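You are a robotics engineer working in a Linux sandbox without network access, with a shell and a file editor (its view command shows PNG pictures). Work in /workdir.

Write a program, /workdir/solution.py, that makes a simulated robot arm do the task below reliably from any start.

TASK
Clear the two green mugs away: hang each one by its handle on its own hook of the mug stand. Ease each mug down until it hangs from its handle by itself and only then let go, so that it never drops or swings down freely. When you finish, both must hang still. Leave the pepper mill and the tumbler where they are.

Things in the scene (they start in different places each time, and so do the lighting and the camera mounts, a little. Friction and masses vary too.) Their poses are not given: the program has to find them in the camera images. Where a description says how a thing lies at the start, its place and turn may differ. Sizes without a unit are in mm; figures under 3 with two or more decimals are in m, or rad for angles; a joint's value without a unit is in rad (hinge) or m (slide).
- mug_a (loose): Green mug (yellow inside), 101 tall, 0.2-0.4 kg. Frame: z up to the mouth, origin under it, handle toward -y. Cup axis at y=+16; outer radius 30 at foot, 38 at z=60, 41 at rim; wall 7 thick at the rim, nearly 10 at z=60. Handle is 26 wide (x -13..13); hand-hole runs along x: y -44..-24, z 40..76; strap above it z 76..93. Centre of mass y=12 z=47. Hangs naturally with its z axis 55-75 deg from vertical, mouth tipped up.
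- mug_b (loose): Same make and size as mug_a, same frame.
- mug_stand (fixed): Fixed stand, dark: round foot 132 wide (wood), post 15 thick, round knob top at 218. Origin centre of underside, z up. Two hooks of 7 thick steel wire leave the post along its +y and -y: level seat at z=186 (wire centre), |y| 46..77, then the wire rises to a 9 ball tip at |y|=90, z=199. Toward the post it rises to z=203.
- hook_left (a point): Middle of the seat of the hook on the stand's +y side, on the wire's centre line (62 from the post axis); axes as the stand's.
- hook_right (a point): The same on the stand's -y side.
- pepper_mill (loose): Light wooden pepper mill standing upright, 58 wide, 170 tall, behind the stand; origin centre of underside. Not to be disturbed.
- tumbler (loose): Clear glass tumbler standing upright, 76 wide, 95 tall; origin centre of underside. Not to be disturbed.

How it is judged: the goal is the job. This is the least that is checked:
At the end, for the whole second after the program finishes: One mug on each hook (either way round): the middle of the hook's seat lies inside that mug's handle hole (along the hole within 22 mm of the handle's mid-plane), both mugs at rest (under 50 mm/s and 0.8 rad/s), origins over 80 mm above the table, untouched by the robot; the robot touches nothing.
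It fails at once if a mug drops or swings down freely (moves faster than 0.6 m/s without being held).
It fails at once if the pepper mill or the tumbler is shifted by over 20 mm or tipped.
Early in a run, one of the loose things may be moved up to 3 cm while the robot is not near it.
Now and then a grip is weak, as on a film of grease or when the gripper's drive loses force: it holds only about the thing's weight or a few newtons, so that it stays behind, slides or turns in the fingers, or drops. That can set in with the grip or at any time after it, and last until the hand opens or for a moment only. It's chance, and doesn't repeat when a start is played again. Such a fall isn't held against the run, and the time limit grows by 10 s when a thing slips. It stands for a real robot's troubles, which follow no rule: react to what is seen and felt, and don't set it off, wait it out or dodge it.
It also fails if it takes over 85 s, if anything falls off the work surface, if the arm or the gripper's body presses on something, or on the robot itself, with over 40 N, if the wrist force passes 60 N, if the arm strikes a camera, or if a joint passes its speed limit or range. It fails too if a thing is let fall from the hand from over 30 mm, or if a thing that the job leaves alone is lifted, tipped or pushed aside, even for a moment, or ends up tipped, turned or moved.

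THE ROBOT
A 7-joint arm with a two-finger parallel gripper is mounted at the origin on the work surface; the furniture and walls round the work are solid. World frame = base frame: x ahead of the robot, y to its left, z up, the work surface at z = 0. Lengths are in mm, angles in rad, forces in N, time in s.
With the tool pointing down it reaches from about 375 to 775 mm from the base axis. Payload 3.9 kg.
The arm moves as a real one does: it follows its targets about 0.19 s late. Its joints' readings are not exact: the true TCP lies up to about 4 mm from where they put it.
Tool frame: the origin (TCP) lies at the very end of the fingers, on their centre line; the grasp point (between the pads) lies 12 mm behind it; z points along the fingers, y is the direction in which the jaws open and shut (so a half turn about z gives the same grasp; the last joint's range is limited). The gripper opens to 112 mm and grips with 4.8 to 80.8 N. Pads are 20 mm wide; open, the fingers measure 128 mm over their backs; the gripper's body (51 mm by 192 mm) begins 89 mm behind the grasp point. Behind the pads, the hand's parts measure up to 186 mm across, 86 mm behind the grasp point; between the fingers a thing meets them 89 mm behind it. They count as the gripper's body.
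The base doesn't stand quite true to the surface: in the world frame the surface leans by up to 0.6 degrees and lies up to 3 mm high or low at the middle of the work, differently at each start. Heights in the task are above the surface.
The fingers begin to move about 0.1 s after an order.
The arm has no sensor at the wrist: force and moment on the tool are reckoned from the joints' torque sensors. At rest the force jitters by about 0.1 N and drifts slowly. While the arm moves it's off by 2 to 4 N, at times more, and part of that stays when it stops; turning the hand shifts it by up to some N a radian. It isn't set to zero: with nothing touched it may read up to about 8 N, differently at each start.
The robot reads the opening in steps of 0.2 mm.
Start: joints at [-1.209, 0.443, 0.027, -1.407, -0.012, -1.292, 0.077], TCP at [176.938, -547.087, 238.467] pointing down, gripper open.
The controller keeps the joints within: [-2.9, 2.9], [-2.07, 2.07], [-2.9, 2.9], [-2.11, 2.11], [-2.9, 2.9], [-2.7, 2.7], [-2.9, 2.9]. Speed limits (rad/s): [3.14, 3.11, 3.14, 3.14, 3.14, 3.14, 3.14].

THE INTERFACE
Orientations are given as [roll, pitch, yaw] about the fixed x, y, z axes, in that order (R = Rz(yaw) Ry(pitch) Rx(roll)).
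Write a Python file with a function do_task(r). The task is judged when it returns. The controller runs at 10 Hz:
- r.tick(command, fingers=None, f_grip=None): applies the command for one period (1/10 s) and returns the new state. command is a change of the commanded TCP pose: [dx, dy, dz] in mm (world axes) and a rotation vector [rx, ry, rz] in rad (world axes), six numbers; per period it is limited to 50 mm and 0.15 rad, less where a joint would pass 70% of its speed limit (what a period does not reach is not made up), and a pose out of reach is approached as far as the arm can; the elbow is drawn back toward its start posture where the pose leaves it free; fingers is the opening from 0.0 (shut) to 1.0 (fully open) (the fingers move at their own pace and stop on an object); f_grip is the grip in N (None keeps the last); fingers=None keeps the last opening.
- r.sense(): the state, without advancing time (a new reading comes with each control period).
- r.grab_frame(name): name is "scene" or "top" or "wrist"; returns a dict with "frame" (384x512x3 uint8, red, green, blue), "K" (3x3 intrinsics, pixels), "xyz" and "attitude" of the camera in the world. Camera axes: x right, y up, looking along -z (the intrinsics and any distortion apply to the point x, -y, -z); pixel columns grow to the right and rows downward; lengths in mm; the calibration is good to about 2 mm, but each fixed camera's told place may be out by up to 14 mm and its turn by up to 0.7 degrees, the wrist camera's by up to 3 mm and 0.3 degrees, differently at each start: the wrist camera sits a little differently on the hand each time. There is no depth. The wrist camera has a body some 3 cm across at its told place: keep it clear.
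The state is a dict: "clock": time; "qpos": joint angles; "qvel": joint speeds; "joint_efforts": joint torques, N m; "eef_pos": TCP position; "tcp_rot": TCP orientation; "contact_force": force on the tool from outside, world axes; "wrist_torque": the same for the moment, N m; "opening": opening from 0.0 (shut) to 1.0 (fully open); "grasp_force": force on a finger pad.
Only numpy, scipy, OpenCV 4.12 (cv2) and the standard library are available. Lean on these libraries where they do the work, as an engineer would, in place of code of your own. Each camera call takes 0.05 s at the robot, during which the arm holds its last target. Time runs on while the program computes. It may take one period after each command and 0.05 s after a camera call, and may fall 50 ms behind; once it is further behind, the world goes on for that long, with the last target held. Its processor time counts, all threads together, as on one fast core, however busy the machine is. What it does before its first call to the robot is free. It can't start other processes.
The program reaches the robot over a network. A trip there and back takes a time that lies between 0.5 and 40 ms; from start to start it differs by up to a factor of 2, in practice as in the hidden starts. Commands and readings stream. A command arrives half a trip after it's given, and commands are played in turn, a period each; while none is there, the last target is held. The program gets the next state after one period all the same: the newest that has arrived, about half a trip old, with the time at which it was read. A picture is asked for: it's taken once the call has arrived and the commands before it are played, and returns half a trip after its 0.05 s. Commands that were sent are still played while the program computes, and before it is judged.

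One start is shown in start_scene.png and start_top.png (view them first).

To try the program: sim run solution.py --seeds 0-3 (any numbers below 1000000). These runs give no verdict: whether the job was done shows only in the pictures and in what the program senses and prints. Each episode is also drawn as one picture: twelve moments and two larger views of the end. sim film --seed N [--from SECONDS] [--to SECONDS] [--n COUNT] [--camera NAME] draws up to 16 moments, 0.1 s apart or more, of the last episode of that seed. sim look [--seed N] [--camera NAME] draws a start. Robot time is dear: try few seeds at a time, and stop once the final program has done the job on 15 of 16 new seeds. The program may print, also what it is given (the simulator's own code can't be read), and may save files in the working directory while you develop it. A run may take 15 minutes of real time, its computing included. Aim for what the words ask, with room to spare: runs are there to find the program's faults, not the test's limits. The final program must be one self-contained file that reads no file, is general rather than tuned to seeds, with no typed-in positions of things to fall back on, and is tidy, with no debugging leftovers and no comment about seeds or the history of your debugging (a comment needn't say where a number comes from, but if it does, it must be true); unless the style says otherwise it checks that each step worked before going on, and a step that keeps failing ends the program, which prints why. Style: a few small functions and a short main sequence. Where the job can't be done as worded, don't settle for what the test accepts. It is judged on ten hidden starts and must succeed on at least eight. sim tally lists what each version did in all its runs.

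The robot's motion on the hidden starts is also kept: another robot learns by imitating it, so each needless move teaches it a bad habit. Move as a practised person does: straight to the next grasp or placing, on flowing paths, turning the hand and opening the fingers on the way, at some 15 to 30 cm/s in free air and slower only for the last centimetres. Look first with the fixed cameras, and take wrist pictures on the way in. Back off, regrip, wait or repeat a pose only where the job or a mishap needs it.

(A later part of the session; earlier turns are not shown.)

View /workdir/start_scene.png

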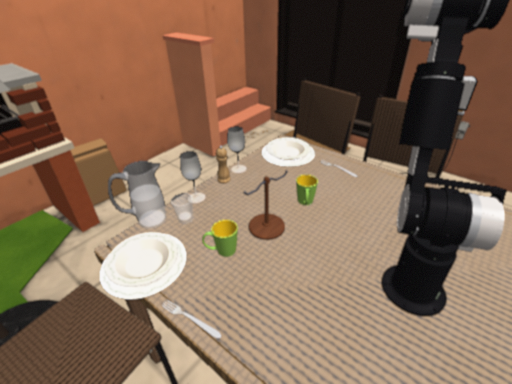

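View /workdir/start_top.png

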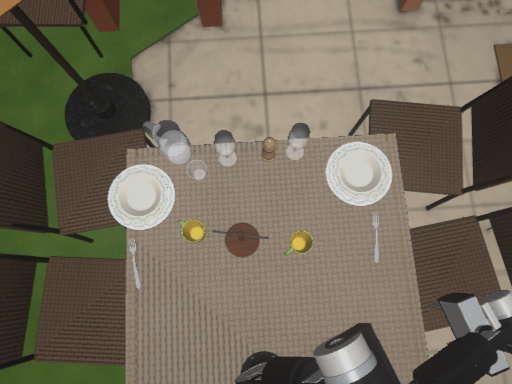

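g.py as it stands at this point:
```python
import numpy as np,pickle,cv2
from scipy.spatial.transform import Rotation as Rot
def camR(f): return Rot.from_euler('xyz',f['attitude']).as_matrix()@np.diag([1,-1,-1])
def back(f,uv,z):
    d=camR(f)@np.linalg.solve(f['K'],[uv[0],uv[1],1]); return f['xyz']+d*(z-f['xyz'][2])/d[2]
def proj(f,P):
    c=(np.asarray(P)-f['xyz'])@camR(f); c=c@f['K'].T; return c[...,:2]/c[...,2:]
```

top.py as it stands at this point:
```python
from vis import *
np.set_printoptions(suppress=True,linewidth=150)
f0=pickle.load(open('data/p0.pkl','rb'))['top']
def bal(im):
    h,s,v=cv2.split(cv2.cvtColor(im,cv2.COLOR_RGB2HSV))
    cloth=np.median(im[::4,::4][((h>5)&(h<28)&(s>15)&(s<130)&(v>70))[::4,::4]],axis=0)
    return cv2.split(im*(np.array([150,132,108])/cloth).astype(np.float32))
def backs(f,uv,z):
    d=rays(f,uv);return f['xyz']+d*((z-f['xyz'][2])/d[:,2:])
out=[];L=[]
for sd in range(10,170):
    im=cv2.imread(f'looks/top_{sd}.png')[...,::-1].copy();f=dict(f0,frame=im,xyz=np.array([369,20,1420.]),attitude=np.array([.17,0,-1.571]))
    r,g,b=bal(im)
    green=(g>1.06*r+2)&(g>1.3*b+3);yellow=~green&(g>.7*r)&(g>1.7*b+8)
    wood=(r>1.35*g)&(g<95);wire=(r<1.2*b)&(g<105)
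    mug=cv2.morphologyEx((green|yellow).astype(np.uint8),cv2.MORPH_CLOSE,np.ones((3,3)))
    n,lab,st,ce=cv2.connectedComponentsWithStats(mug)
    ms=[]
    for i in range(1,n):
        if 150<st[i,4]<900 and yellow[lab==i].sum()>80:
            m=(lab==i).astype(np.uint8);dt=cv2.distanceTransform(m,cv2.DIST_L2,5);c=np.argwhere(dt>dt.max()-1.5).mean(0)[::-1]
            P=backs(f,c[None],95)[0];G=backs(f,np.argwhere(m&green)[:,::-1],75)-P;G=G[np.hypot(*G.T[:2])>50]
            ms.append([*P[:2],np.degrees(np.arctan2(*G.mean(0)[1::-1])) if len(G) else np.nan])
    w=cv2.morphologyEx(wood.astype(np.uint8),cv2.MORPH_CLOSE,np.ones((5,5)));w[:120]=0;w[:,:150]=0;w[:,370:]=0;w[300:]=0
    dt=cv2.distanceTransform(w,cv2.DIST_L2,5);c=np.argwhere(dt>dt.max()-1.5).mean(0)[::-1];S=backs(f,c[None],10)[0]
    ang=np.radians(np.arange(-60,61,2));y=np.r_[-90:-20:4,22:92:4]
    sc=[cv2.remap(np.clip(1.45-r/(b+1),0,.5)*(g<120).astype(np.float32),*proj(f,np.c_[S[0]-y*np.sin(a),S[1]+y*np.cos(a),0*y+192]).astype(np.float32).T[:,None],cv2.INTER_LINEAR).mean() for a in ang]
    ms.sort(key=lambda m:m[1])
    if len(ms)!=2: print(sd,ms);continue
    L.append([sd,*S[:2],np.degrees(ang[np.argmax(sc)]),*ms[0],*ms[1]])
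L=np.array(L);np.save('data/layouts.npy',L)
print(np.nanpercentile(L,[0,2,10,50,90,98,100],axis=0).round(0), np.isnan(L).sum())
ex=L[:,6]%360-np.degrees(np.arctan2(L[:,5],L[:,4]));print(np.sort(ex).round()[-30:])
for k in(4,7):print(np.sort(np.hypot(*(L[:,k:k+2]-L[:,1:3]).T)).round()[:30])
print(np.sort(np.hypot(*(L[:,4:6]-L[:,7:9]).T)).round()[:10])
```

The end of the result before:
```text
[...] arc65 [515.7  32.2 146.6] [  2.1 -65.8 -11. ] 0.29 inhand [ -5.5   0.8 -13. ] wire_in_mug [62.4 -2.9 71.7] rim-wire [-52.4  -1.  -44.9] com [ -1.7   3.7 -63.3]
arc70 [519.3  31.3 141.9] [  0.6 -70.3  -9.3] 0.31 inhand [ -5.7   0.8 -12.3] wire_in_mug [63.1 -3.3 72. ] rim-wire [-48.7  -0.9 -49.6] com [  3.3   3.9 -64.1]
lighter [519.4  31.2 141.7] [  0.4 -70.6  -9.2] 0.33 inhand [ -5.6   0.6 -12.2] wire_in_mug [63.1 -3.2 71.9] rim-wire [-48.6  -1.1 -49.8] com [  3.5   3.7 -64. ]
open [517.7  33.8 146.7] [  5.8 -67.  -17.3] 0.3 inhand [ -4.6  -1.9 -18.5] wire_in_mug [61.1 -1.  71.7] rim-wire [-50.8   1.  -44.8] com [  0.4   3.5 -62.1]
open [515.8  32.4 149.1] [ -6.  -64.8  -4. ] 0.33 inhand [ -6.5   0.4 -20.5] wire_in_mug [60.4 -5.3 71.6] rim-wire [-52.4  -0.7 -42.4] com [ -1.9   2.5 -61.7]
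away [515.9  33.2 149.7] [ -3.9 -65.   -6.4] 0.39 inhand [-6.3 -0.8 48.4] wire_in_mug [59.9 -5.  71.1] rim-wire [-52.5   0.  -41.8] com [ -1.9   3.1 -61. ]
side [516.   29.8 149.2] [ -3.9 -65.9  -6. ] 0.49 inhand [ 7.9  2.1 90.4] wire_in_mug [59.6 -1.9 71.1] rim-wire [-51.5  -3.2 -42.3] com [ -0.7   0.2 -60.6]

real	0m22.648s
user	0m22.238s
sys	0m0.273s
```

```bash
cd /workdir; export OMP_NUM_THREADS=1 OPENBLAS_NUM_THREADS=1; cat > feas.py <<'EOF'
from g import *
import scipy;print(scipy.__version__)
np.set_printoptions(suppress=True,linewidth=170)
L=np.load('data/layouts.npy');L=L[~np.isnan(L).any(1)]
y=np.linspace(-90,90,37);w=np.c_[0*y,y,np.interp(abs(y),[0,20,46,77,90],[203,203,186,186,199]),0*y+4.5]
z=np.linspace(20,208,14);S=np.vstack([w,np.c_[0*z,0*z,z,np.where(z>195,11,7.5)]])
B=np.array([[-11,-68,0,11,68,77],[-20,-93,77,20,93,101],[-26,-96,101,26,96,185],[0,-35,172,93,35,230],[-55,-55,185,55,55,400]])
def cl(p,R,P):
    q=R.inv().apply(P[:,:3]-p)[:,None];return (np.linalg.norm(np.maximum(np.maximum(B[:,:3]-q,q-B[:,3:]),0),axis=2).min(1)-P[:,3]).min()
print('radius',np.sort(np.r_[np.hypot(L[:,4],L[:,5]),np.hypot(L[:,7],L[:,8])])[:12].round())
for l in L:
    P=S.copy();P[:,:3]=Rot.from_euler('z',l[3],degrees=True).apply(S[:,:3])+[l[1],l[2],0]
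    for k in(4,7):
        def c(a,d,ph=0):
            R=Rot.from_euler('xyz',[0,a,l[k+2]+ph],degrees=True);return cl(np.r_[l[k:k+2],101]-R.apply([0,0,d]),R,P)
        if c(0,30)<15: print(int(l[0]),k,np.hypot(*(l[k:k+2]-l[1:3])).round(),np.array([c(a,30) for a in(-30,-20,-10,0,10,20,30)]).round(),np.array([c(a,16) for a in(-30,-20,-10,0,10,20,30)]).round(),np.array([c(0,16,p) for p in(-20,-10,10,20)]).round())
log,fr=pickle.load(open('data/e1.pkl','rb'))
print([(round(s['clock'],2),round(s['opening']*112,1),round(s['grasp_force'])) for s in log if 5.7<s['clock']<6.6 or 23.1<s['clock']<24.5])
print([round(s['opening']*112,1) for s in log if 6.6<s['clock']<11.5])
EOF
python3 feas.py
```

```text
1.16.1
radius [401. 404. 410. 414. 415. 416. 420. 423. 426. 427. 427. 427.]
10 4 133.0 [ 4. -4. -4. -4. -4. -4.  1.] [ 4. -4. -4. -4. -4. -4.  1.] [-4. -4. -4. -4.]
16 4 171.0 [22.  7. -4. -4. -4. -4.  4.] [22.  7. -4. -4. -4. -4.  5.] [ 5. -4. -4. -4.]
37 7 143.0 [ 2. -1. -3. -3. -3. -0. 15.] [ 2. -1. -3. -3. -3. -0. 15.] [-2. -4. -4. -1.]
41 4 116.0 [12. 10.  9.  7. -1. -3. -3.] [12. 11.  9.  7. -1. -3. -3.] [8. 6. 6. 6.]
58 7 154.0 [-4. -4. -4. -4. -3. 13. 28.] [-4. -4. -4. -4. -3. 13. 28.] [-4. -4. -4.  4.]
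74 7 160.0 [-4. -4. -4. 14. 30. 44. 57.] [-4. -4. -4. 14. 30. 45. 61.] [42. 29. -3. -0.]
78 7 149.0 [-4. -4. -4. -4.  9. 24. 38.] [-4. -4. -4. -4.  9. 24. 39.] [-4. -4.  2. 12.]
89 4 191.0 [53. 40. 26.  9. -4. -4. -4.] [56. 41. 26.  9. -4. -4. -4.] [40. 25.  1.  4.]
94 4 157.0 [22.  9. -4. -4. -4. -4. -2.] [24.  9. -4. -4. -4. -4. -1.] [-1. -4. -4. -4.]
103 7 158.0 [-4. -4. -4. -4. 11. 27. 40.] [-4. -4. -4. -4. 11. 27. 42.] [-4. -4.  9. 22.]
112 7 125.0 [-7. -4. -4. -4. -4.  9. 24.] [-7. -4. -4. -4. -4.  9. 24.] [-4. -4. -4. -0.]
127 7 134.0 [-5. -4. -4. 12. 29. 43. 56.] [-4. -4. -4. 12. 29. 44. 59.] [21. 18.  6. -2.]
141 4 154.0 [43. 29. 15.  3.  3.  2.  1.] [44. 29. 15.  3.  3.  2.  1.] [30. 14.  6.  6.]
150 7 203.0 [10. 10. 10. 14. 26. 40. 53.] [10. 10. 10. 14. 26. 40. 55.] [16. 15. 26. 42.]
151 7 117.0 [-11.  -4.  -4.  -4.  -4.   4.  19.] [-11.  -4.  -4.  -4.  -4.   4.  19.] [-4. -4. -4. -4.]
156 4 140.0 [-0. -4. -4. -4. -4. -2. 10.] [ 0. -4. -4. -4. -4.  0. 11.] [-4. -4. -4.  0.]
[(5.73, 112.0, 0), (5.9, 112.0, 0), (6.0, 105.1, 0), (6.1, 93.3, 0), (6.2, 81.0, 9), (6.3, 80.5, 25), (6.4, 80.5, 25), (6.5, 80.5, 25), (23.19, 80.7, 5), (23.35, 80.7, 5), (23.45, 86.9, 0), (23.55, 89.3, 0), (23.65, 89.5, 0), (23.75, 89.5, 0), (23.85, 89.5, 0), (23.95, 89.5, 0), (24.11, 89.5, 0), (24.21, 96.4, 0), (24.31, 100.2, 0), (24.41, 100.6, 0)]
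[80.5, 80.5, 80.5, 80.5, 80.5, 80.5, 80.5, 80.5, 80.5, 80.5, 80.5, 80.5, 80.5, 80.3, 80.3, 80.3, 80.3, 80.3, 80.3, 80.3, 80.3, 80.3, 80.3, 80.3, 80.3, 80.3, 80.3, 80.3, 80.3, 80.3, 80.3, 80.3, 80.3, 80.3, 80.3, 80.3, 80.3, 80.3, 80.3, 80.3, 80.3, 80.3, 80.3, 80.3, 80.3, 80.3]
```

```bash
cd /workdir; cat > solution.py <<'EOF'
"""Hang two mugs on the hooks of a mug stand.

Each mug is gripped from above across its rim, with the handle under the wrist camera, and
threaded upright onto a hook. The grip is then lightened and the hand sinks in an arc round the
wire, so that the mug turns between the pads until it hangs by itself. Only then is it let go.

Lengths are in mm. A pose is [x, y, z, roll, pitch, yaw]; a frame is its 4x4 matrix.
Hand frame: origin at the TCP, x toward the wrist camera, y along the jaws, z up the arm.
Mug frame: origin in the middle of the mouth, x toward the handle, z out of the mouth.
"""
from itertools import product

import cv2
import numpy as np
from scipy.interpolate import CubicSpline
from scipy.optimize import least_squares
from scipy.spatial.transform import Rotation

cv2.setNumThreads(0)


class Mishap(Exception):
    """A step did not work."""


# ---------------------------------------------------------------- geometry

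def frame(x=0.0, y=0.0, z=0.0, roll=0.0, pitch=0.0, yaw=0.0):
    T = np.eye(4)
    T[:3, :3] = Rotation.from_euler("xyz", [roll, pitch, yaw]).as_matrix()
    T[:3, 3] = x, y, z
    return T


def pose_of(T, near_yaw=0.0):
    """The pose of a frame, with its yaw within half a turn of near_yaw."""
    roll, pitch, yaw = Rotation.from_matrix(T[:3, :3]).as_euler("xyz")
    return np.r_[T[:3, 3], roll, pitch, near_yaw + (yaw - near_yaw + np.pi) % (2 * np.pi) - np.pi]


def moved(T, points):
    """Points, or balls given as [x, y, z, radius], carried into the frame T."""
    out = np.array(points, float)
    out[..., :3] = out[..., :3] @ T[:3, :3].T + T[:3, 3]
    return out


def rings(*profile):
    """Points on circles about the z axis, each given as (radius, z)."""
    a = np.linspace(0, 2 * np.pi, 36, endpoint=False)
    return np.vstack([np.c_[r * np.cos(a), r * np.sin(a), z + 0 * a] for r, z in profile])


def mirrored(balls):
    return np.vstack([balls, balls * [1, -1, 1, 1]])


inv, norm, rad = np.linalg.inv, np.linalg.norm, np.radians

MUG_HEIGHT = 101
CUP = rings((28.6, -101), (32.1, -89), (37.5, -41), (41.3, -1.5))
LINING = rings((38.7, -0.5))
HANDLE = mirrored(CubicSpline(range(6), [
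    [40, 4.9, -17, 3.7], [52, 2.2, -15, 3.7], [67, 1.8, -26, 3.7],
    [67.6, 1.8, -51, 3.7], [50, 2.2, -73, 3.7], [35, 4.9, -78, 3.7]])(np.linspace(0, 5, 36)))
MUG_BULK = np.array([[0, 0, -12, 43], [0, 0, -45, 40], [0, 0, -80, 36], [54, 0, -32, 21], [50, 0, -60, 21]])
MASS_CENTRE = np.array([4, 0, -54])
HOLE = np.array([52, 0, -43])       # where the wire is threaded
CROOK = np.array([60, 0, -29.7])    # where the wire lies when the mug hangs

SEAT_Y, SEAT_Z, TIP_Y, TIP_Z = 62, 186, 90, 199
_y = np.linspace(12, TIP_Y, 40)
WIRE = mirrored(np.c_[0 * _y, _y, np.interp(_y, [12, 20, 46, 77, TIP_Y], [205, 203, 189, 188, TIP_Z]),
                      np.where(_y < TIP_Y, 3.5, 4.6)])
POST = np.array([[0, 0, z, 7] for z in range(15, 196, 5)] + [[0, 0, 200, 10.8], [0, 0, 208, 10]])
FOOT = rings((65.2, 1), (65.2, 12))
STAND_BULK = np.vstack([WIRE[::-1][::4], POST[::-1][::3]])

# What each colour outlines: (points of a convex body, balls).
MUG_LOOKS = {"mug": (CUP, HANDLE), "lining": (LINING, None)}
STAND_LOOKS = {"wood": (FOOT, POST), "wire": (None, WIRE)}

# Fingers, their carriers, body, camera and wrist, as boxes [x, |y|, z] from corner to corner.
HAND_BOXES = np.array([[-11, 40, 0, 11, 68, 77], [-20, 0, 77, 20, 93, 101], [-26, 0, 101, 26, 96, 185],
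                       [0, 0, 172, 93, 35, 230], [-55, 0, 185, 55, 55, 400]])
SHOULDER, WRIST, WRIST_RANGE = np.array([0, 0, 277]), np.array([0, 0, 351]), (410, 850)
FINGERS_DOWN = frame(roll=np.pi)

FAST, SLOW, ACCELERATION = 270, 70, 700     # mm/s, mm/s^2
MM_PER_RAD, PERIOD = 200, 0.1
FULL_OPENING, OPEN, FIRM, LIGHT, LIGHTEST = 112, 104, 40, 9, 5      # mm, mm, N, N, N
OVER_STAND, ROOM = 240, 15


# ---------------------------------------------------------------- seeing

class View:
    """One picture, sorted into colours after balancing it on the table cloth."""

    def __init__(self, r, name):
        shot = r.grab_frame(name)
        self.name, self.K, self.image = name, shot["K"], shot["frame"]
        self.camera = frame(*shot["xyz"], *shot["attitude"]) @ frame(roll=np.pi)
        self.eye = self.camera[:3, 3]
        few = self.image[::6, ::6]
        cloth = cv2.inRange(cv2.cvtColor(few, cv2.COLOR_RGB2HSV), (6, 16, 70), (27, 130, 255)) > 0
        gain = (150, 132, 108) / np.median(few[cloth], axis=0) if cloth.sum() > 100 else np.ones(3)
        self.rgb = red, green, blue = [
            plane * np.float32(k) for plane, k in zip(cv2.split(cv2.GaussianBlur(self.image, (3, 3), 0.6)), gain)]
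        glaze = (green > 1.06 * red + 2) & (green > 1.3 * blue + 3)
        lining = ~glaze & (green > 0.7 * red) & (green > 1.9 * blue + 8)
        mug = glaze | lining
        dark = (green < 88) & ~mug
        wire = dark & (red < 1.3 * blue) & (green > 25)
        self.masks = {"mug": mug, "lining": lining, "wire": wire, "wood": dark & ~wire}
        hand = wire | (red > 2.6 * green + 10)
        # Per colour: what may hide it, and the wrist picture's row at which the hand would confuse it.
        self.hidden = {"mug": (hand, 300), "lining": (hand, 300), "wire": (mug, 222), "wood": (mug | wire, 222)}

    def pixels(self, points):
        seen = moved(inv(self.camera), points) @ self.K.T
        return seen[..., :2] / seen[..., 2:]

    def rays(self, pixels):
        rays = np.c_[pixels, np.ones(len(pixels))] @ inv(self.K).T @ self.camera[:3, :3].T
        return rays / norm(rays, axis=1, keepdims=True)

    def at_height(self, pixel, z):
        ray = self.rays([pixel])[0]
        return self.eye + ray * (z - self.eye[2]) / ray[2]

    def sample(self, plane, points):
        """Values of an image plane at an (n, m, 3) array of points."""
        return cv2.remap(plane.astype(np.float32), self.pixels(points).astype(np.float32), None, cv2.INTER_LINEAR)

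    def outline(self, colour):
        """Rays through the unhidden edge of a colour, in random order."""
        box, cross = np.ones((3, 3), np.uint8), cv2.getStructuringElement(cv2.MORPH_CROSS, (3, 3))
        cover, last_row = self.hidden[colour]
        mask = cv2.morphologyEx(self.masks[colour].view(np.uint8), cv2.MORPH_CLOSE, box)
        edge = cv2.morphologyEx(cv2.morphologyEx(mask, cv2.MORPH_OPEN, box), cv2.MORPH_GRADIENT, cross)
        cover = cv2.dilate(cv2.morphologyEx(cover.view(np.uint8), cv2.MORPH_OPEN, box), box, iterations=3)
        pixels = np.argwhere((edge > cover)[:last_row])[:, ::-1]
        return self.rays(np.random.default_rng(0).permutation(pixels)[:1000])


def outline_gaps(view, rays, T, body, balls):
    """How far each ray passes outside the outline of a shape that stands at T."""
    gaps = np.full(len(rays), np.inf)
    if body is not None:
        points = moved(T, body)
        hull = points[cv2.convexHull(view.pixels(points).astype(np.float32), returnPoints=False)[:, 0]] - view.eye
        sides = np.cross(np.roll(hull, -1, axis=0), hull)
        gaps = (rays @ sides.T * (norm(hull, axis=1) / norm(sides, axis=1))).max(axis=1)
    if balls is not None:
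        centres = moved(T, balls[:, :3]) - view.eye
        passing = np.sqrt(np.abs((centres ** 2).sum(axis=1) - (rays @ centres.T) ** 2))
        gaps = np.minimum(gaps, (passing - balls[:, 3]).min(axis=1))
    return gaps


def fit(view, looks, guess, spread, gates):
    """The frame near guess at which a thing's outlines match a wrist picture, or None if none does.

    spread is how unsure each part of the pose is; gates are the shrinking distances within which
    an edge is taken to belong to the thing.
    """
    edges = {colour: view.outline(colour) for colour in looks}

    def gaps(change, rays):
        T = guess @ frame(*change * spread)
        return [outline_gaps(view, rays[colour], T, *looks[colour]) for colour in looks]

    change = np.zeros(6)
    for gate in gates:
        near = {colour: edges[colour][np.abs(gap) < gate][:110] for colour, gap in zip(looks, gaps(change, edges))}
        change = least_squares(lambda c: np.concatenate(gaps(c, near) + [c]), change,
                               loss="cauchy", f_scale=gate / 4, max_nfev=6, ftol=1e-2).x
    left = np.abs(np.concatenate(gaps(change, edges)))
    matched = (left < 1.5).sum()
    return guess @ frame(*change * spread) if matched > max(120, 0.6 * (left < 8).sum()) else None


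def refit_mug(view, guess):
    return fit(view, MUG_LOOKS, guess, [8, 8, 8, 0.1, 0.2, 0.1], (14, 3))


def refit_stand(view, guess, gates=(4,)):
    return fit(view, STAND_LOOKS, guess, [15, 15, 3, 0.003, 0.003, 0.04], gates)


def best_yaw(view, plane, centre, points, yaws):
    """The frame at centre whose yaw puts the points on the highest values of an image plane."""
    frames = [frame(*centre, yaw=yaw) for yaw in yaws]
    return frames[view.sample(plane, np.array([moved(T, points) for T in frames])).mean(axis=1).argmax()]


def find_stand(view):
    """The stand in the top picture: a reddish dark disc within reach, with a grey bar across it."""
    red, green, blue = view.rgb
    grid = np.stack(np.meshgrid(np.arange(300, 850, 3), np.arange(-400, 400, 3), 10), axis=-1)[:, :, 0]
    wood = view.sample((red > 1.3 * green) & (green < 95), grid)
    disc = cv2.getStructuringElement(cv2.MORPH_ELLIPSE, (45, 45)).astype(np.float32)
    _, score, _, (column, row) = cv2.minMaxLoc(cv2.filter2D(wood, -1, disc / disc.sum()))
    if score < 0.5:
        raise Mishap("the stand is not to be seen")
    grey = np.clip(1.45 - red / (blue + 1), 0, 0.5) * (green < 120)
    return best_yaw(view, grey, grid[row, column] * [1, 1, 0], WIRE[:, :3], rad(np.arange(-90, 90, 2)))


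def find_mugs(view):
    """The mugs that stand upright on the table: yellow discs with a green handle beside them."""
    red, green, blue = view.rgb
    lining = cv2.morphologyEx(view.masks["lining"].view(np.uint8), cv2.MORPH_CLOSE, np.ones((3, 3), np.uint8))
    _, _, stats, centres = cv2.connectedComponentsWithStats(lining)
    mugs = []
    for area, pixel in zip(stats[1:, cv2.CC_STAT_AREA], centres[1:]):
        mouth = view.at_height(pixel, MUG_HEIGHT)
        size = area * ((view.eye[2] - MUG_HEIGHT) / view.K[0, 0]) ** 2
        if 1500 < size < 7000 and 300 < norm(mouth[:2]) < 800:
            strap = HANDLE[(HANDLE[:, 0] > 50) & (HANDLE[:, 2] > -45), :3]
            mugs.append(best_yaw(view, green / (red + 1), mouth, strap, rad(np.arange(0, 360, 4))))
    return mugs


# ---------------------------------------------------------------- moving

class Arm:
    """Keeps the commanded pose of the hand and leads it along paths."""

    def __init__(self, r):
        self.r, self.state = r, r.sense()
        self.pose, self.speed, self.holding = self.measured(0.0), 0.0, False
        self.camera_to_hand = inv(View(r, "wrist").camera) @ frame(*self.pose)

    def measured(self, near_yaw):
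        return pose_of(frame(*self.state["eef_pos"], *self.state["tcp_rot"]) @ FINGERS_DOWN, near_yaw)

    def hand_in(self, view):
        """The hand's frame at the moment a wrist picture was taken."""
        return view.camera @ self.camera_to_hand

    def opening(self):
        return self.state["opening"] * FULL_OPENING

    def step(self, pose, opening=None, grip=None):
        turn = Rotation.from_euler("xyz", pose[3:]) * Rotation.from_euler("xyz", self.pose[3:]).inv()
        fingers = None if opening is None else opening / FULL_OPENING
        self.state = self.r.tick(np.r_[pose[:3] - self.pose[:3], turn.as_rotvec()], fingers, grip)
        self.pose = pose.copy()
        if self.holding and self.opening() < 60:
            self.holding = False
            raise Mishap("the mug slipped out of the fingers")

    def wait(self, periods, **fingers):
        self.speed = 0.0
        for _ in range(periods):
            self.step(self.pose, **fingers)

    def follow(self, path, top_speed, end_speed=0, look=False, max_force=np.inf, **fingers):
        """Run along a path of poses. With look, return a wrist picture taken just before its end."""
        path = np.vstack([self.pose, path])
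        along = np.r_[0, np.cumsum(lengths(path))]
        marks = [0.0]
        while marks[-1] < along[-1] or len(marks) < 3:
            braking = np.sqrt(end_speed ** 2 + ACCELERATION * max(along[-1] - marks[-1], 0.1))
            self.speed = min(max(top_speed, self.speed - ACCELERATION * PERIOD),
                             self.speed + ACCELERATION * PERIOD, braking)
            marks.append(marks[-1] + self.speed * PERIOD)
        force, view = self.state["contact_force"], None
        for mark in marks[1:]:
            if look and mark == marks[-1]:
                view = View(self.r, "wrist")
            self.step(np.array([np.interp(mark / marks[-1] * along[-1], along, part) for part in path.T]), **fingers)
            if norm(self.state["contact_force"] - force) > max_force:
                self.pose = self.measured(self.pose[5])
                raise Mishap("the way was blocked")
        self.speed = end_speed
        return view

    def shifted(self, x=0.0, y=0.0, z=0.0):
        return self.pose + [x, y, z, 0, 0, 0]


def lengths(path):
    """The length of each piece of a path, counting its turn where that takes longer."""
    pieces = np.diff(path, axis=0)
    return np.maximum(norm(pieces[:, :3], axis=1), MM_PER_RAD * norm(pieces[:, 3:], axis=1))


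def curve(start, corner, end):
    """A path from start to end that bends toward the point corner while it turns evenly."""
    t = np.linspace(0, 1, 17)[:, None]
    return (1 - t) ** 2 * start + 2 * t * (1 - t) * np.r_[corner[:3], (start + end)[3:] / 2] + t ** 2 * end


def clearance(poses, obstacles, load=None):
    """At each pose, the room that the hand and its load have to the obstacles and to the limits of reach."""
    turns = Rotation.from_euler("xyz", poses[:, 3:]).as_matrix()
    local = (obstacles[:, :3] - poses[:, None, :3]) @ turns
    folded = np.where([False, True, False], np.abs(local), local)[:, :, None]
    gaps = norm(folded - np.clip(folded, HAND_BOXES[:, :3], HAND_BOXES[:, 3:]), axis=3).min(axis=2)
    if load is not None:
        gaps = np.minimum(gaps, (norm(local[:, :, None] - load[:, :3], axis=3) - load[:, 3]).min(axis=2))
    reach = norm(poses[:, :3] + turns @ WRIST - SHOULDER, axis=1)
    return np.min([(gaps - obstacles[:, 3]).min(axis=1), reach - WRIST_RANGE[0], WRIST_RANGE[1] - reach], axis=0)


def route(start, end, corner, obstacles, load=None):
    """A curve from start to end that has room all the way, with its corner as near the wished one as may be."""
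    needed = min(2 * ROOM, *clearance(np.array([start, end]), obstacles, load)) - 3
    offsets = sorted(product((0, -60, 60, -140, 140), (0, -60, 60, -140, 140), (0, 70, 150)), key=norm)
    tried = []
    for offset in offsets:
        path = curve(start, corner[:3] + offset, end)
        tried.append((clearance(path, obstacles, load).min(), path))
        if tried[-1][0] >= needed:
            return path
    room, path = max(tried, key=lambda option: option[0])
    if room < min(3, needed):
        raise Mishap("there is no free way")
    return path


# ---------------------------------------------------------------- the job

class Scene:
    """Where the stand, the mug being worked on and the other mug are believed to be."""

    def __init__(self, view):
        self.stand, mugs = find_stand(view), find_mugs(view)
        if len(mugs) != 2:
            raise Mishap(f"{len(mugs)} mugs are to be seen, not two")
        self.mug, self.other = sorted(mugs, key=lambda mug: moved(inv(self.stand), mug[:3, 3])[1])
        self.side, self.stand_seen = -1, False
        if norm((self.other - self.seat())[:2, 3]) < 150:
            self.swap()

    def swap(self):
        self.mug, self.other, self.side = self.other, self.mug, -self.side

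    def seat(self):
        return self.stand @ frame(0, self.side * SEAT_Y, SEAT_Z)

    def obstacles(self):
        return np.vstack([moved(self.stand, STAND_BULK), moved(self.other, MUG_BULK)])

    def sight_stand(self, view):
        stand = refit_stand(view, self.stand, (10, 3) if self.stand_seen else (40, 10, 3))
        if stand is not None:
            self.stand, self.stand_seen = stand, True
        return stand is not None

    def sight_mug(self, view, guess):
        mug = refit_mug(view, guess)
        if mug is None:
            raise Mishap("the mug is not where it should be")
        self.mug = mug


def grasp_pose(mug, grasp):
    """The hand's pose for a grasp (turn from the handle, lean, depth of the rim between the pads)."""
    turn, lean, depth = grasp
    return pose_of(mug @ frame(pitch=lean, yaw=turn) @ frame(z=-depth), np.arctan2(mug[1, 3], mug[0, 3]) + 0.2)


def choose_grasp(scene):
    """The plainest grasp that has room; one turned away from the handle only if nothing else has."""
    square = [(0, rad(lean), depth) for lean in (0, 10, -10, 20, -20, 30) for depth in (30, 20)]
    turned = [(rad(turn), rad(lean), 20) for lean in (0, 15, -15, 30, -30) for turn in (25, -25, 50, -50)]
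    grasps = square + turned
    room = clearance(np.array([grasp_pose(scene.mug, grasp) for grasp in grasps]), scene.obstacles())
    return grasps[np.minimum(room, ROOM).argmax()]


def approach(arm, scene):
    """Fly to above the mug and find it there with the wrist camera."""
    over = grasp_pose(scene.mug, choose_grasp(scene))
    back = arm.pose[:2] - over[:2]
    over[:3] = *(over[:2] + back * 40 / max(40, norm(back))), OVER_STAND
    corner = np.r_[(2 * arm.pose[:2] + over[:2]) / 3, OVER_STAND + 10]
    view = arm.follow(route(arm.pose, over, corner, scene.obstacles()), FAST, 150, look=True, opening=OPEN)
    seen = min(find_mugs(view), key=lambda mug: norm((mug - scene.mug)[:3, 3]), default=None)
    if seen is None or norm((seen - scene.mug)[:3, 3]) > 100:
        raise Mishap("the mug is not where it should be")
    if not scene.stand_seen:
        for thing in scene.stand, scene.other:      # the top camera's error is common to all things
            thing[:2, 3] += (seen - scene.mug)[:2, 3]
        scene.sight_stand(view)
    scene.mug = seen


def grip(arm, scene):
    """Come down on the mug and grip it. Returns how far the grasp is turned from the handle."""
    grasp = turn, lean, depth = choose_grasp(scene)
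    above = grasp_pose(scene.mug, (turn, lean, -22))
    corner = grasp_pose(scene.mug, (turn, lean, -90))
    if arm.pose[2] > above[2] + 30:
        path = route(arm.pose, above, corner, scene.obstacles())
        scene.sight_mug(arm.follow(path, FAST, SLOW, look=True), scene.mug)
    scene.mug = frame(*scene.mug[:3, 3], yaw=pose_of(scene.mug)[5])
    end = grasp_pose(scene.mug, grasp)
    arm.follow(curve(arm.pose, grasp_pose(scene.mug, (turn, lean, -10)), end), 1.3 * SLOW, max_force=15)
    arm.wait(4, opening=0, grip=FIRM)
    if not 76 < arm.opening() < 88:
        raise Mishap("the fingers did not close on the mug")
    arm.holding = True
    return turn


def put_down(arm, scene, spot):
    """Stand the held mug on the table at the frame spot and open the fingers."""
    in_hand = inv(frame(*arm.pose)) @ scene.mug
    end = pose_of(spot @ inv(in_hand), arm.pose[5])
    above = end + [0, 0, 12, 0, 0, 0]
    corner = np.r_[(arm.pose[:2] + end[:2]) / 2, max(arm.pose[2], above[2] + 15)]
    arm.follow(route(arm.pose, above, corner, scene.obstacles(), moved(in_hand, MUG_BULK)), 2 * SLOW, SLOW / 2)
    arm.follow(end, SLOW / 2, grip=LIGHTEST)
    arm.holding = False
    arm.wait(3, opening=OPEN)
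    scene.mug = spot


def free_spot(scene):
    """The nearest place on the robot's side where the mug can be gripped squarely with room to spare."""
    x, y, z, _, _, yaw = pose_of(scene.mug)
    offsets = sorted(product(range(-150, 1, 25), range(-150, 151, 25)), key=norm)
    spots = [frame(x + dx, y + dy, z, yaw=yaw) for dx, dy in offsets]
    hands = np.array([grasp_pose(spot, (0, 0, 30)) for spot in spots])
    room = clearance(hands, scene.obstacles(), moved(frame(z=30), MUG_BULK))
    room = np.minimum(room, [norm((spot - scene.stand)[:2, 3]) - 110 for spot in spots])
    return spots[np.minimum(room, 2.5 * ROOM).argmax()]


def threading_pose(scene, in_hand, out, back=0.0, z=TIP_Z - 4):
    """The upright hand's pose that has the handle's hole at a given distance out from the post."""
    yaw = pose_of(scene.stand)[5] - pose_of(in_hand)[5]
    hole = moved(scene.stand, [-back, scene.side * out, z])
    return np.r_[hole - moved(frame(yaw=yaw) @ in_hand, HOLE), 0, 0, yaw]


def check_hold(arm, scene, view, in_hand):
    """Find the mug in the hand again, and return its frame there."""
    scene.sight_mug(view, arm.hand_in(view) @ in_hand)
    return inv(arm.hand_in(view)) @ scene.mug


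def thread(arm, scene):
    """Carry the gripped mug to its hook and slide the handle over the tip onto the seat."""
    in_hand = inv(frame(*arm.pose)) @ scene.mug
    arm.follow(arm.shifted(z=20), FAST, 120)
    ready = threading_pose(scene, in_hand, TIP_Y + 60, back=25)
    corner = np.r_[(2 * arm.pose[:2] + ready[:2]) / 3, ready[2] - 20]
    view = arm.follow(route(arm.pose, ready, corner, scene.obstacles(), moved(in_hand, MUG_BULK)), FAST, 110, look=True)
    in_hand = check_hold(arm, scene, view, in_hand)
    if not scene.sight_stand(view):
        raise Mishap("the hook is not to be seen")
    mouth = curve(arm.pose, threading_pose(scene, in_hand, TIP_Y + 40), threading_pose(scene, in_hand, TIP_Y + 22))
    view = arm.follow(mouth, 110, SLOW, look=True)
    in_hand = check_hold(arm, scene, view, in_hand)
    scene.sight_stand(view)
    path = [threading_pose(scene, in_hand, out, z=z)
            for out, z in ((TIP_Y + 14, TIP_Z - 4), (TIP_Y - 8, TIP_Z - 4), (SEAT_Y + 2, SEAT_Z + 2))]
    arm.follow(path, SLOW, SLOW / 2, max_force=12, grip=2 * LIGHT)
    return in_hand


def tilt_of(mug, seat):
    """How far the mug's mouth has tipped from straight up toward the robot."""
    axis = (inv(seat) @ mug)[:3, 2]
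    return np.arctan2(-axis[0], axis[2])


def is_hooked(mug, seat):
    return np.all(np.abs(moved(inv(mug), seat[:3, 3]) - HOLE) < [15, 18, 22])


def ease_down(arm, scene, in_hand):
    """Sink the hand round the wire with a light grip until the mug's weight hangs straight below it."""
    seat, yaw = scene.seat(), arm.pose[5]
    hang = np.arctan2(*(CROOK - MASS_CENTRE)[[0, 2]])
    lean = rad(np.clip((norm(seat[:2, 3]) - 490) / 6, -5, 18))       # as far as the arm's reach allows
    first = tilt = tilt_of(frame(*arm.pose) @ in_hand, seat)

    def mug_at(tilt):
        wire = [np.interp(tilt, [first, first + 0.6], [HOLE[0], CROOK[0]]), *CROOK[1:]]
        return seat @ frame(pitch=-tilt) @ frame(*np.negative(wire))

    def hand_at(tilt):
        turn = [0, -lean * (tilt - first) / (hang - first), yaw]
        return np.r_[mug_at(tilt)[:3, 3] - moved(frame(0, 0, 0, *turn), in_hand[:3, 3]), turn]

    for goal, end_speed in ((first + hang) / 2, 40), (hang, 0):
        view = arm.follow([hand_at(t) for t in np.linspace(tilt, goal, 8)[1:]], SLOW, end_speed,
                          look=end_speed > 0, max_force=20, grip=LIGHT)
        tilt = goal
        if view:
            in_hand = check_hold(arm, scene, view, inv(frame(*arm.pose)) @ mug_at(tilt - 0.2))
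            if not is_hooked(scene.mug, seat):
                raise Mishap("the handle is not on the hook")
    scene.mug = mug_at(hang)
    for _ in range(4):
        arm.wait(2, grip=LIGHTEST)
        scene.sight_mug(View(arm.r, "wrist"), scene.mug)
        if not is_hooked(scene.mug, seat):
            raise Mishap("the handle is not on the hook")
        aside, _, below = moved(inv(seat) @ scene.mug, MASS_CENTRE)
        slack = norm(CROOK - MASS_CENTRE) - np.hypot(aside, below)
        if abs(aside) < 2.5 and slack < 3:
            return
        swing = seat @ frame(z=-max(slack, 0)) @ frame(pitch=np.arctan2(aside, -below)) @ inv(seat)
        arm.follow(arm.shifted(*(swing @ scene.mug - scene.mug)[:3, 3]), SLOW / 2)
    raise Mishap("the mug will not hang by itself")


def let_go(arm, scene, end_speed):
    """Open the fingers, draw them off the hanging mug and see that it stays."""
    arm.holding = False
    arm.wait(3, opening=OPEN)
    away = arm.shifted(*scene.stand[:3, :3] @ [-35, 0, 55])
    scene.sight_mug(arm.follow(away, FAST, end_speed, look=True), scene.mug)
    if not is_hooked(scene.mug, scene.seat()):
        raise Mishap("the mug did not stay on the hook")


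def hang(arm, scene, last):
    approach(arm, scene)
    if grip(arm, scene):
        put_down(arm, scene, free_spot(scene))
        arm.follow(grasp_pose(scene.mug, (0, 0, 30)), FAST)
        if grip(arm, scene):
            raise Mishap("there is no room to grip the mug squarely")
    ease_down(arm, scene, thread(arm, scene))
    let_go(arm, scene, 0 if last else 150)


def do_task(r):
    arm = Arm(r)
    try:
        scene = Scene(View(r, "top"))
        hang(arm, scene, last=False)
        scene.swap()
        hang(arm, scene, last=True)
        print("Both mugs hang.")
    except Mishap as why:
        print("Stopped:", why)
EOF
cat > harness.py <<'EOF'

# ---- development recorder (never part of the solution)
import pickle as _pk, time as _tm, os as _os, zlib as _z, traceback as _tb
_real=do_task
class _Rec:
    def __init__(s,r): s.r=r; s.log=[]; s.frames=[]; s.notes=[]; s.t=0
    def sense(s): return s.r.sense()
    def tick(s,c,f=None,g=None):
        st=s.r.tick(c,f,g); s.t=st['clock']; s.log.append((np.array(c),f,g,st)); return st
    def grab_frame(s,n):
        f=s.r.grab_frame(n); s.frames.append((n,s.t,f)); return f
def _wrap(name,rec,show=None):
    fn=globals()[name]
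    def w(*a,**k):
        t=_tm.process_time()
        if show is None: rec.notes.append(f'{rec.t:5.1f} > {name}')
        o=fn(*a,**k)
        if show: rec.notes.append(f'{rec.t:5.1f}    {name} {1000*(_tm.process_time()-t):.0f}ms f{len(rec.frames)-1} '+show(o,*a))
        return o
    globals()[name]=w
def _p(T):
    if T is None: return 'None'
    p=pose_of(T); return str(np.r_[p[:3],np.degrees(p[3:])].round(1).tolist())
def do_task(r):
    rec=_Rec(r); box={}
    for n in ('approach','grip','put_down','thread','ease_down','let_go','recover','stand_up','await_rest'):
        if n in globals(): _wrap(n,rec)
    oi=Scene.__init__; ai=Arm.__init__
    def si(s,*a): oi(s,*a); box['s']=s; rec.notes.append(f'stand {_p(s.stand)} mugs {_p(s.mug)} {_p(s.other)}')
    def aii(s,*a): ai(s,*a); box['a']=s
    Scene.__init__=si; Arm.__init__=aii
    def shm(o,v,*a):
        if o is None: return 'None'
        s=box['s'];seat=s.seat(); h=box['a'].hand_in(v)
        return f"{_p(o)} hand {_p(inv(h)@o)} wire {moved(inv(o),seat[:3,3]).round(1).tolist()} com {moved(inv(seat)@o,MASS_CENTRE).round(1).tolist()}"
    _wrap('refit_mug',rec,shm); _wrap('refit_stand',rec,lambda o,*a:_p(o))
    _wrap('choose_grasp',rec,lambda o,*a:str(np.round(o,2)))
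    _wrap('route',rec,lambda o,s,e,c,ob,l=None:f'room {clearance(o,ob,l).min():.0f} len {lengths(o).sum():.0f} off {(2*o[8]-(s+e)/2)[:3].round()-np.round(c[:3])}')
    top=r.grab_frame('top') if False else None
    def save():
        key=_z.crc32(np.round([f for n,t,f in rec.frames if n=='top'][0]['xyz'],1).tobytes())
        _pk.dump((rec.log,rec.frames,rec.notes),open(f'/workdir/data/run_{key}.pkl','wb')); return key
    try: _real(rec)
    finally:
        print('KEY',save()); print('\n'.join(rec.notes))
EOF
cat > dev.sh <<'EOF'
#!/bin/bash
# usage: dev.sh seeds
cd /workdir; cat solution.py ${EXTRA} harness.py > dev.py; sim run dev.py --seeds $1 > last.txt 2>&1; cat last.txt >> all.txt
EOF
chmod +x dev.sh; export OMP_NUM_THREADS=1 OPENBLAS_NUM_THREADS=1; cat > off.py <<'EOF'
from solution import *
import pickle,time
np.set_printoptions(suppress=True,linewidth=170,precision=1)
class R:
    def __init__(s,f): s.f=f
    def grab_frame(s,n): return s.f
def P(T):
    if T is None: return None
    p=pose_of(T);return np.r_[p[:3],np.degrees(p[3:])]
f0=pickle.load(open('data/p0.pkl','rb'))['top']
def lookview(sd):
    im=cv2.imread(f'looks/top_{sd}.png')[...,::-1].copy();return View(R(dict(f0,frame=im,xyz=np.array([369,20,1420.]),attitude=np.array([.17,0,-1.571]))),'top')
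if __name__=='__main__':
    L={int(l[0]):l for l in np.load('data/layouts.npy')}
    for sd in range(10,170):
        v=lookview(sd);m=sorted(find_mugs(v),key=lambda m:m[1,3]);s=find_stand(v);l=L[sd]
        if len(m)!=2: print(sd,len(m));continue
        e=np.r_[P(s)[[0,1,5]],P(m[0])[[0,1,5]],P(m[1])[[0,1,5]]]-l[1:]
        if not np.all(np.abs(e)<[8,8,6,9,9,20,9,9,20]): print(sd,e,P(m[0])[5],P(m[1])[5])
    log,fr=pickle.load(open('data/e1.pkl','rb'))
    for n,f,s in fr:
        if n in('over','pre0','pre','mid'):
            t=time.time();v=View(R(f),'wrist');t1=time.time()
            o=refit_stand(v,frame(600,60,0,yaw=-.2),(40,10,3));t2=time.time()
            ms=find_mugs(v);t3=time.time()
            g=frame(*s['eef_pos'],*s['tcp_rot'])@FINGERS_DOWN@frame(z=22) if n[0]=='p' else frame(630,-94,101,yaw=2.2)
            m=refit_mug(v,g);t4=time.time()
            print(n,P(o),[P(x) for x in ms],P(m),np.diff([t,t1,t2,t3,t4])*1000)
EOF
python3 off.py
```

```text
11 [-0.2  0.  14.  -0.5  0.3 -3.3 -0.6 -0.6 -0.3] 76.0 80.00000000000001
12 [ 6.  -1.1  8.  -0.8  0.6 -3.9 -0.2  0.   1.4] 44.000000000000014 96.00000000000003
15 [ 4.6  1.9 -4.  -2.1 12.4  3.6 -3.5  1.9 -5.2] 112.0 76.0
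17 [ 7.1  0.9 -4.   0.8 13.4  7.5 -7.5 -4.3 -5.8] 96.00000000000003 84.00000000000001
19 [  1.    1.3  -2.    0.1   1.8  -1.3  -4.7 -15.1  -4.6] 76.0 96.00000000000003
21 [ 3.2 -0.7 -6.  -0.5  1.5  0.7 -2.1 -8.4  3.5] 104.0 40.00000000000001
25 [  5.6  -0.5   4.  -12.9   6.4 -10.3  -5.8  -5.4  -7.1] 91.99999999999997 119.99999999999997
32 [ 2.6 -1.6  6.   0.5  2.7 -1.3 -0.1 -0.6  0.5] 91.99999999999997 88.00000000000003
35 [ 18.3   5.4 -18.  -10.7   7.2 -11.5  -0.6  -1.4   nan] 36.0 116.00000000000001
41 [ 17.2  14.5 -16.   -6.4  -0.   -5.5  -0.1  -1.    0.5] 116.00000000000001 99.99999999999999
42 [  4.3  -1.3  16.   -8.   13.8  -6.4  -7.6  -8.4 -10.6] 84.00000000000001 112.0
46 [ 10.7  30.7 -10.    3.   -2.3  16.9  -0.3   0.1  -2.9] 127.99999999999997 91.99999999999997
51 [ 4.  -1.6  8.   0.   0.4  1.3  0.7 -0.5 -0.1] 116.00000000000001 108.0
52 [ 4.4  2.5  6.  -0.1 -1.6 -2.2  0.1 -1.   1.6] 48.000000000000014 88.00000000000003
54 [16.4 -9.5 12.  -3.9  7.6  0.7 -5.3 -1.1 -1.4] 104.0 36.0
58 [ 24.1  -3.7 -20.   -4.1   0.9 -83.2   1.4   0.4   0.7] -27.99999999999999 44.000000000000014
60 [  0.8  -1.6   2.   -0.5   0.2   1.1  -8.6 -15.4  -1.8] 148.0 59.999999999999986
63 [ 6.7  1.   8.  -5.7  0.6 -5.1 -2.  -5.4 -1.7] 59.999999999999986 84.00000000000001
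64 [ 3.2  0.9 12.  -0.3  2.   0.6  0.1  0.2  0.3] 88.00000000000003 104.0
68 [  7.   -0.8   6.   -0.7   1.9  -0.1  -7.7  -5.7 -10.8] 91.99999999999997 104.0
69 [  2.2   2.7  -6.    2.2   5.2  -0.  -12.5  -6.4 -16. ] 84.00000000000001 91.99999999999997
71 1
72 [ 2.9 -0.2  6.  -0.9  0.6 -0.2  3.7 -1.4  3. ] 59.999999999999986 76.0
75 [  2.1   2.4 -10.   -1.8   1.6  -2.    0.9  -0.7  -0.3] 140.0 127.99999999999997
Traceback (most recent call last):
  File "/workdir/off.py", line 16, in <module>
    v=lookview(sd);m=sorted(find_mugs(v),key=lambda m:m[1,3]);s=find_stand(v);l=L[sd]
                                                                ~~~~~~~~~~^^^
  File "/workdir/solution.py", line 206, in find_stand
    raise Mishap("the stand is not to be seen")
solution.Mishap: the stand is not to be seen
```

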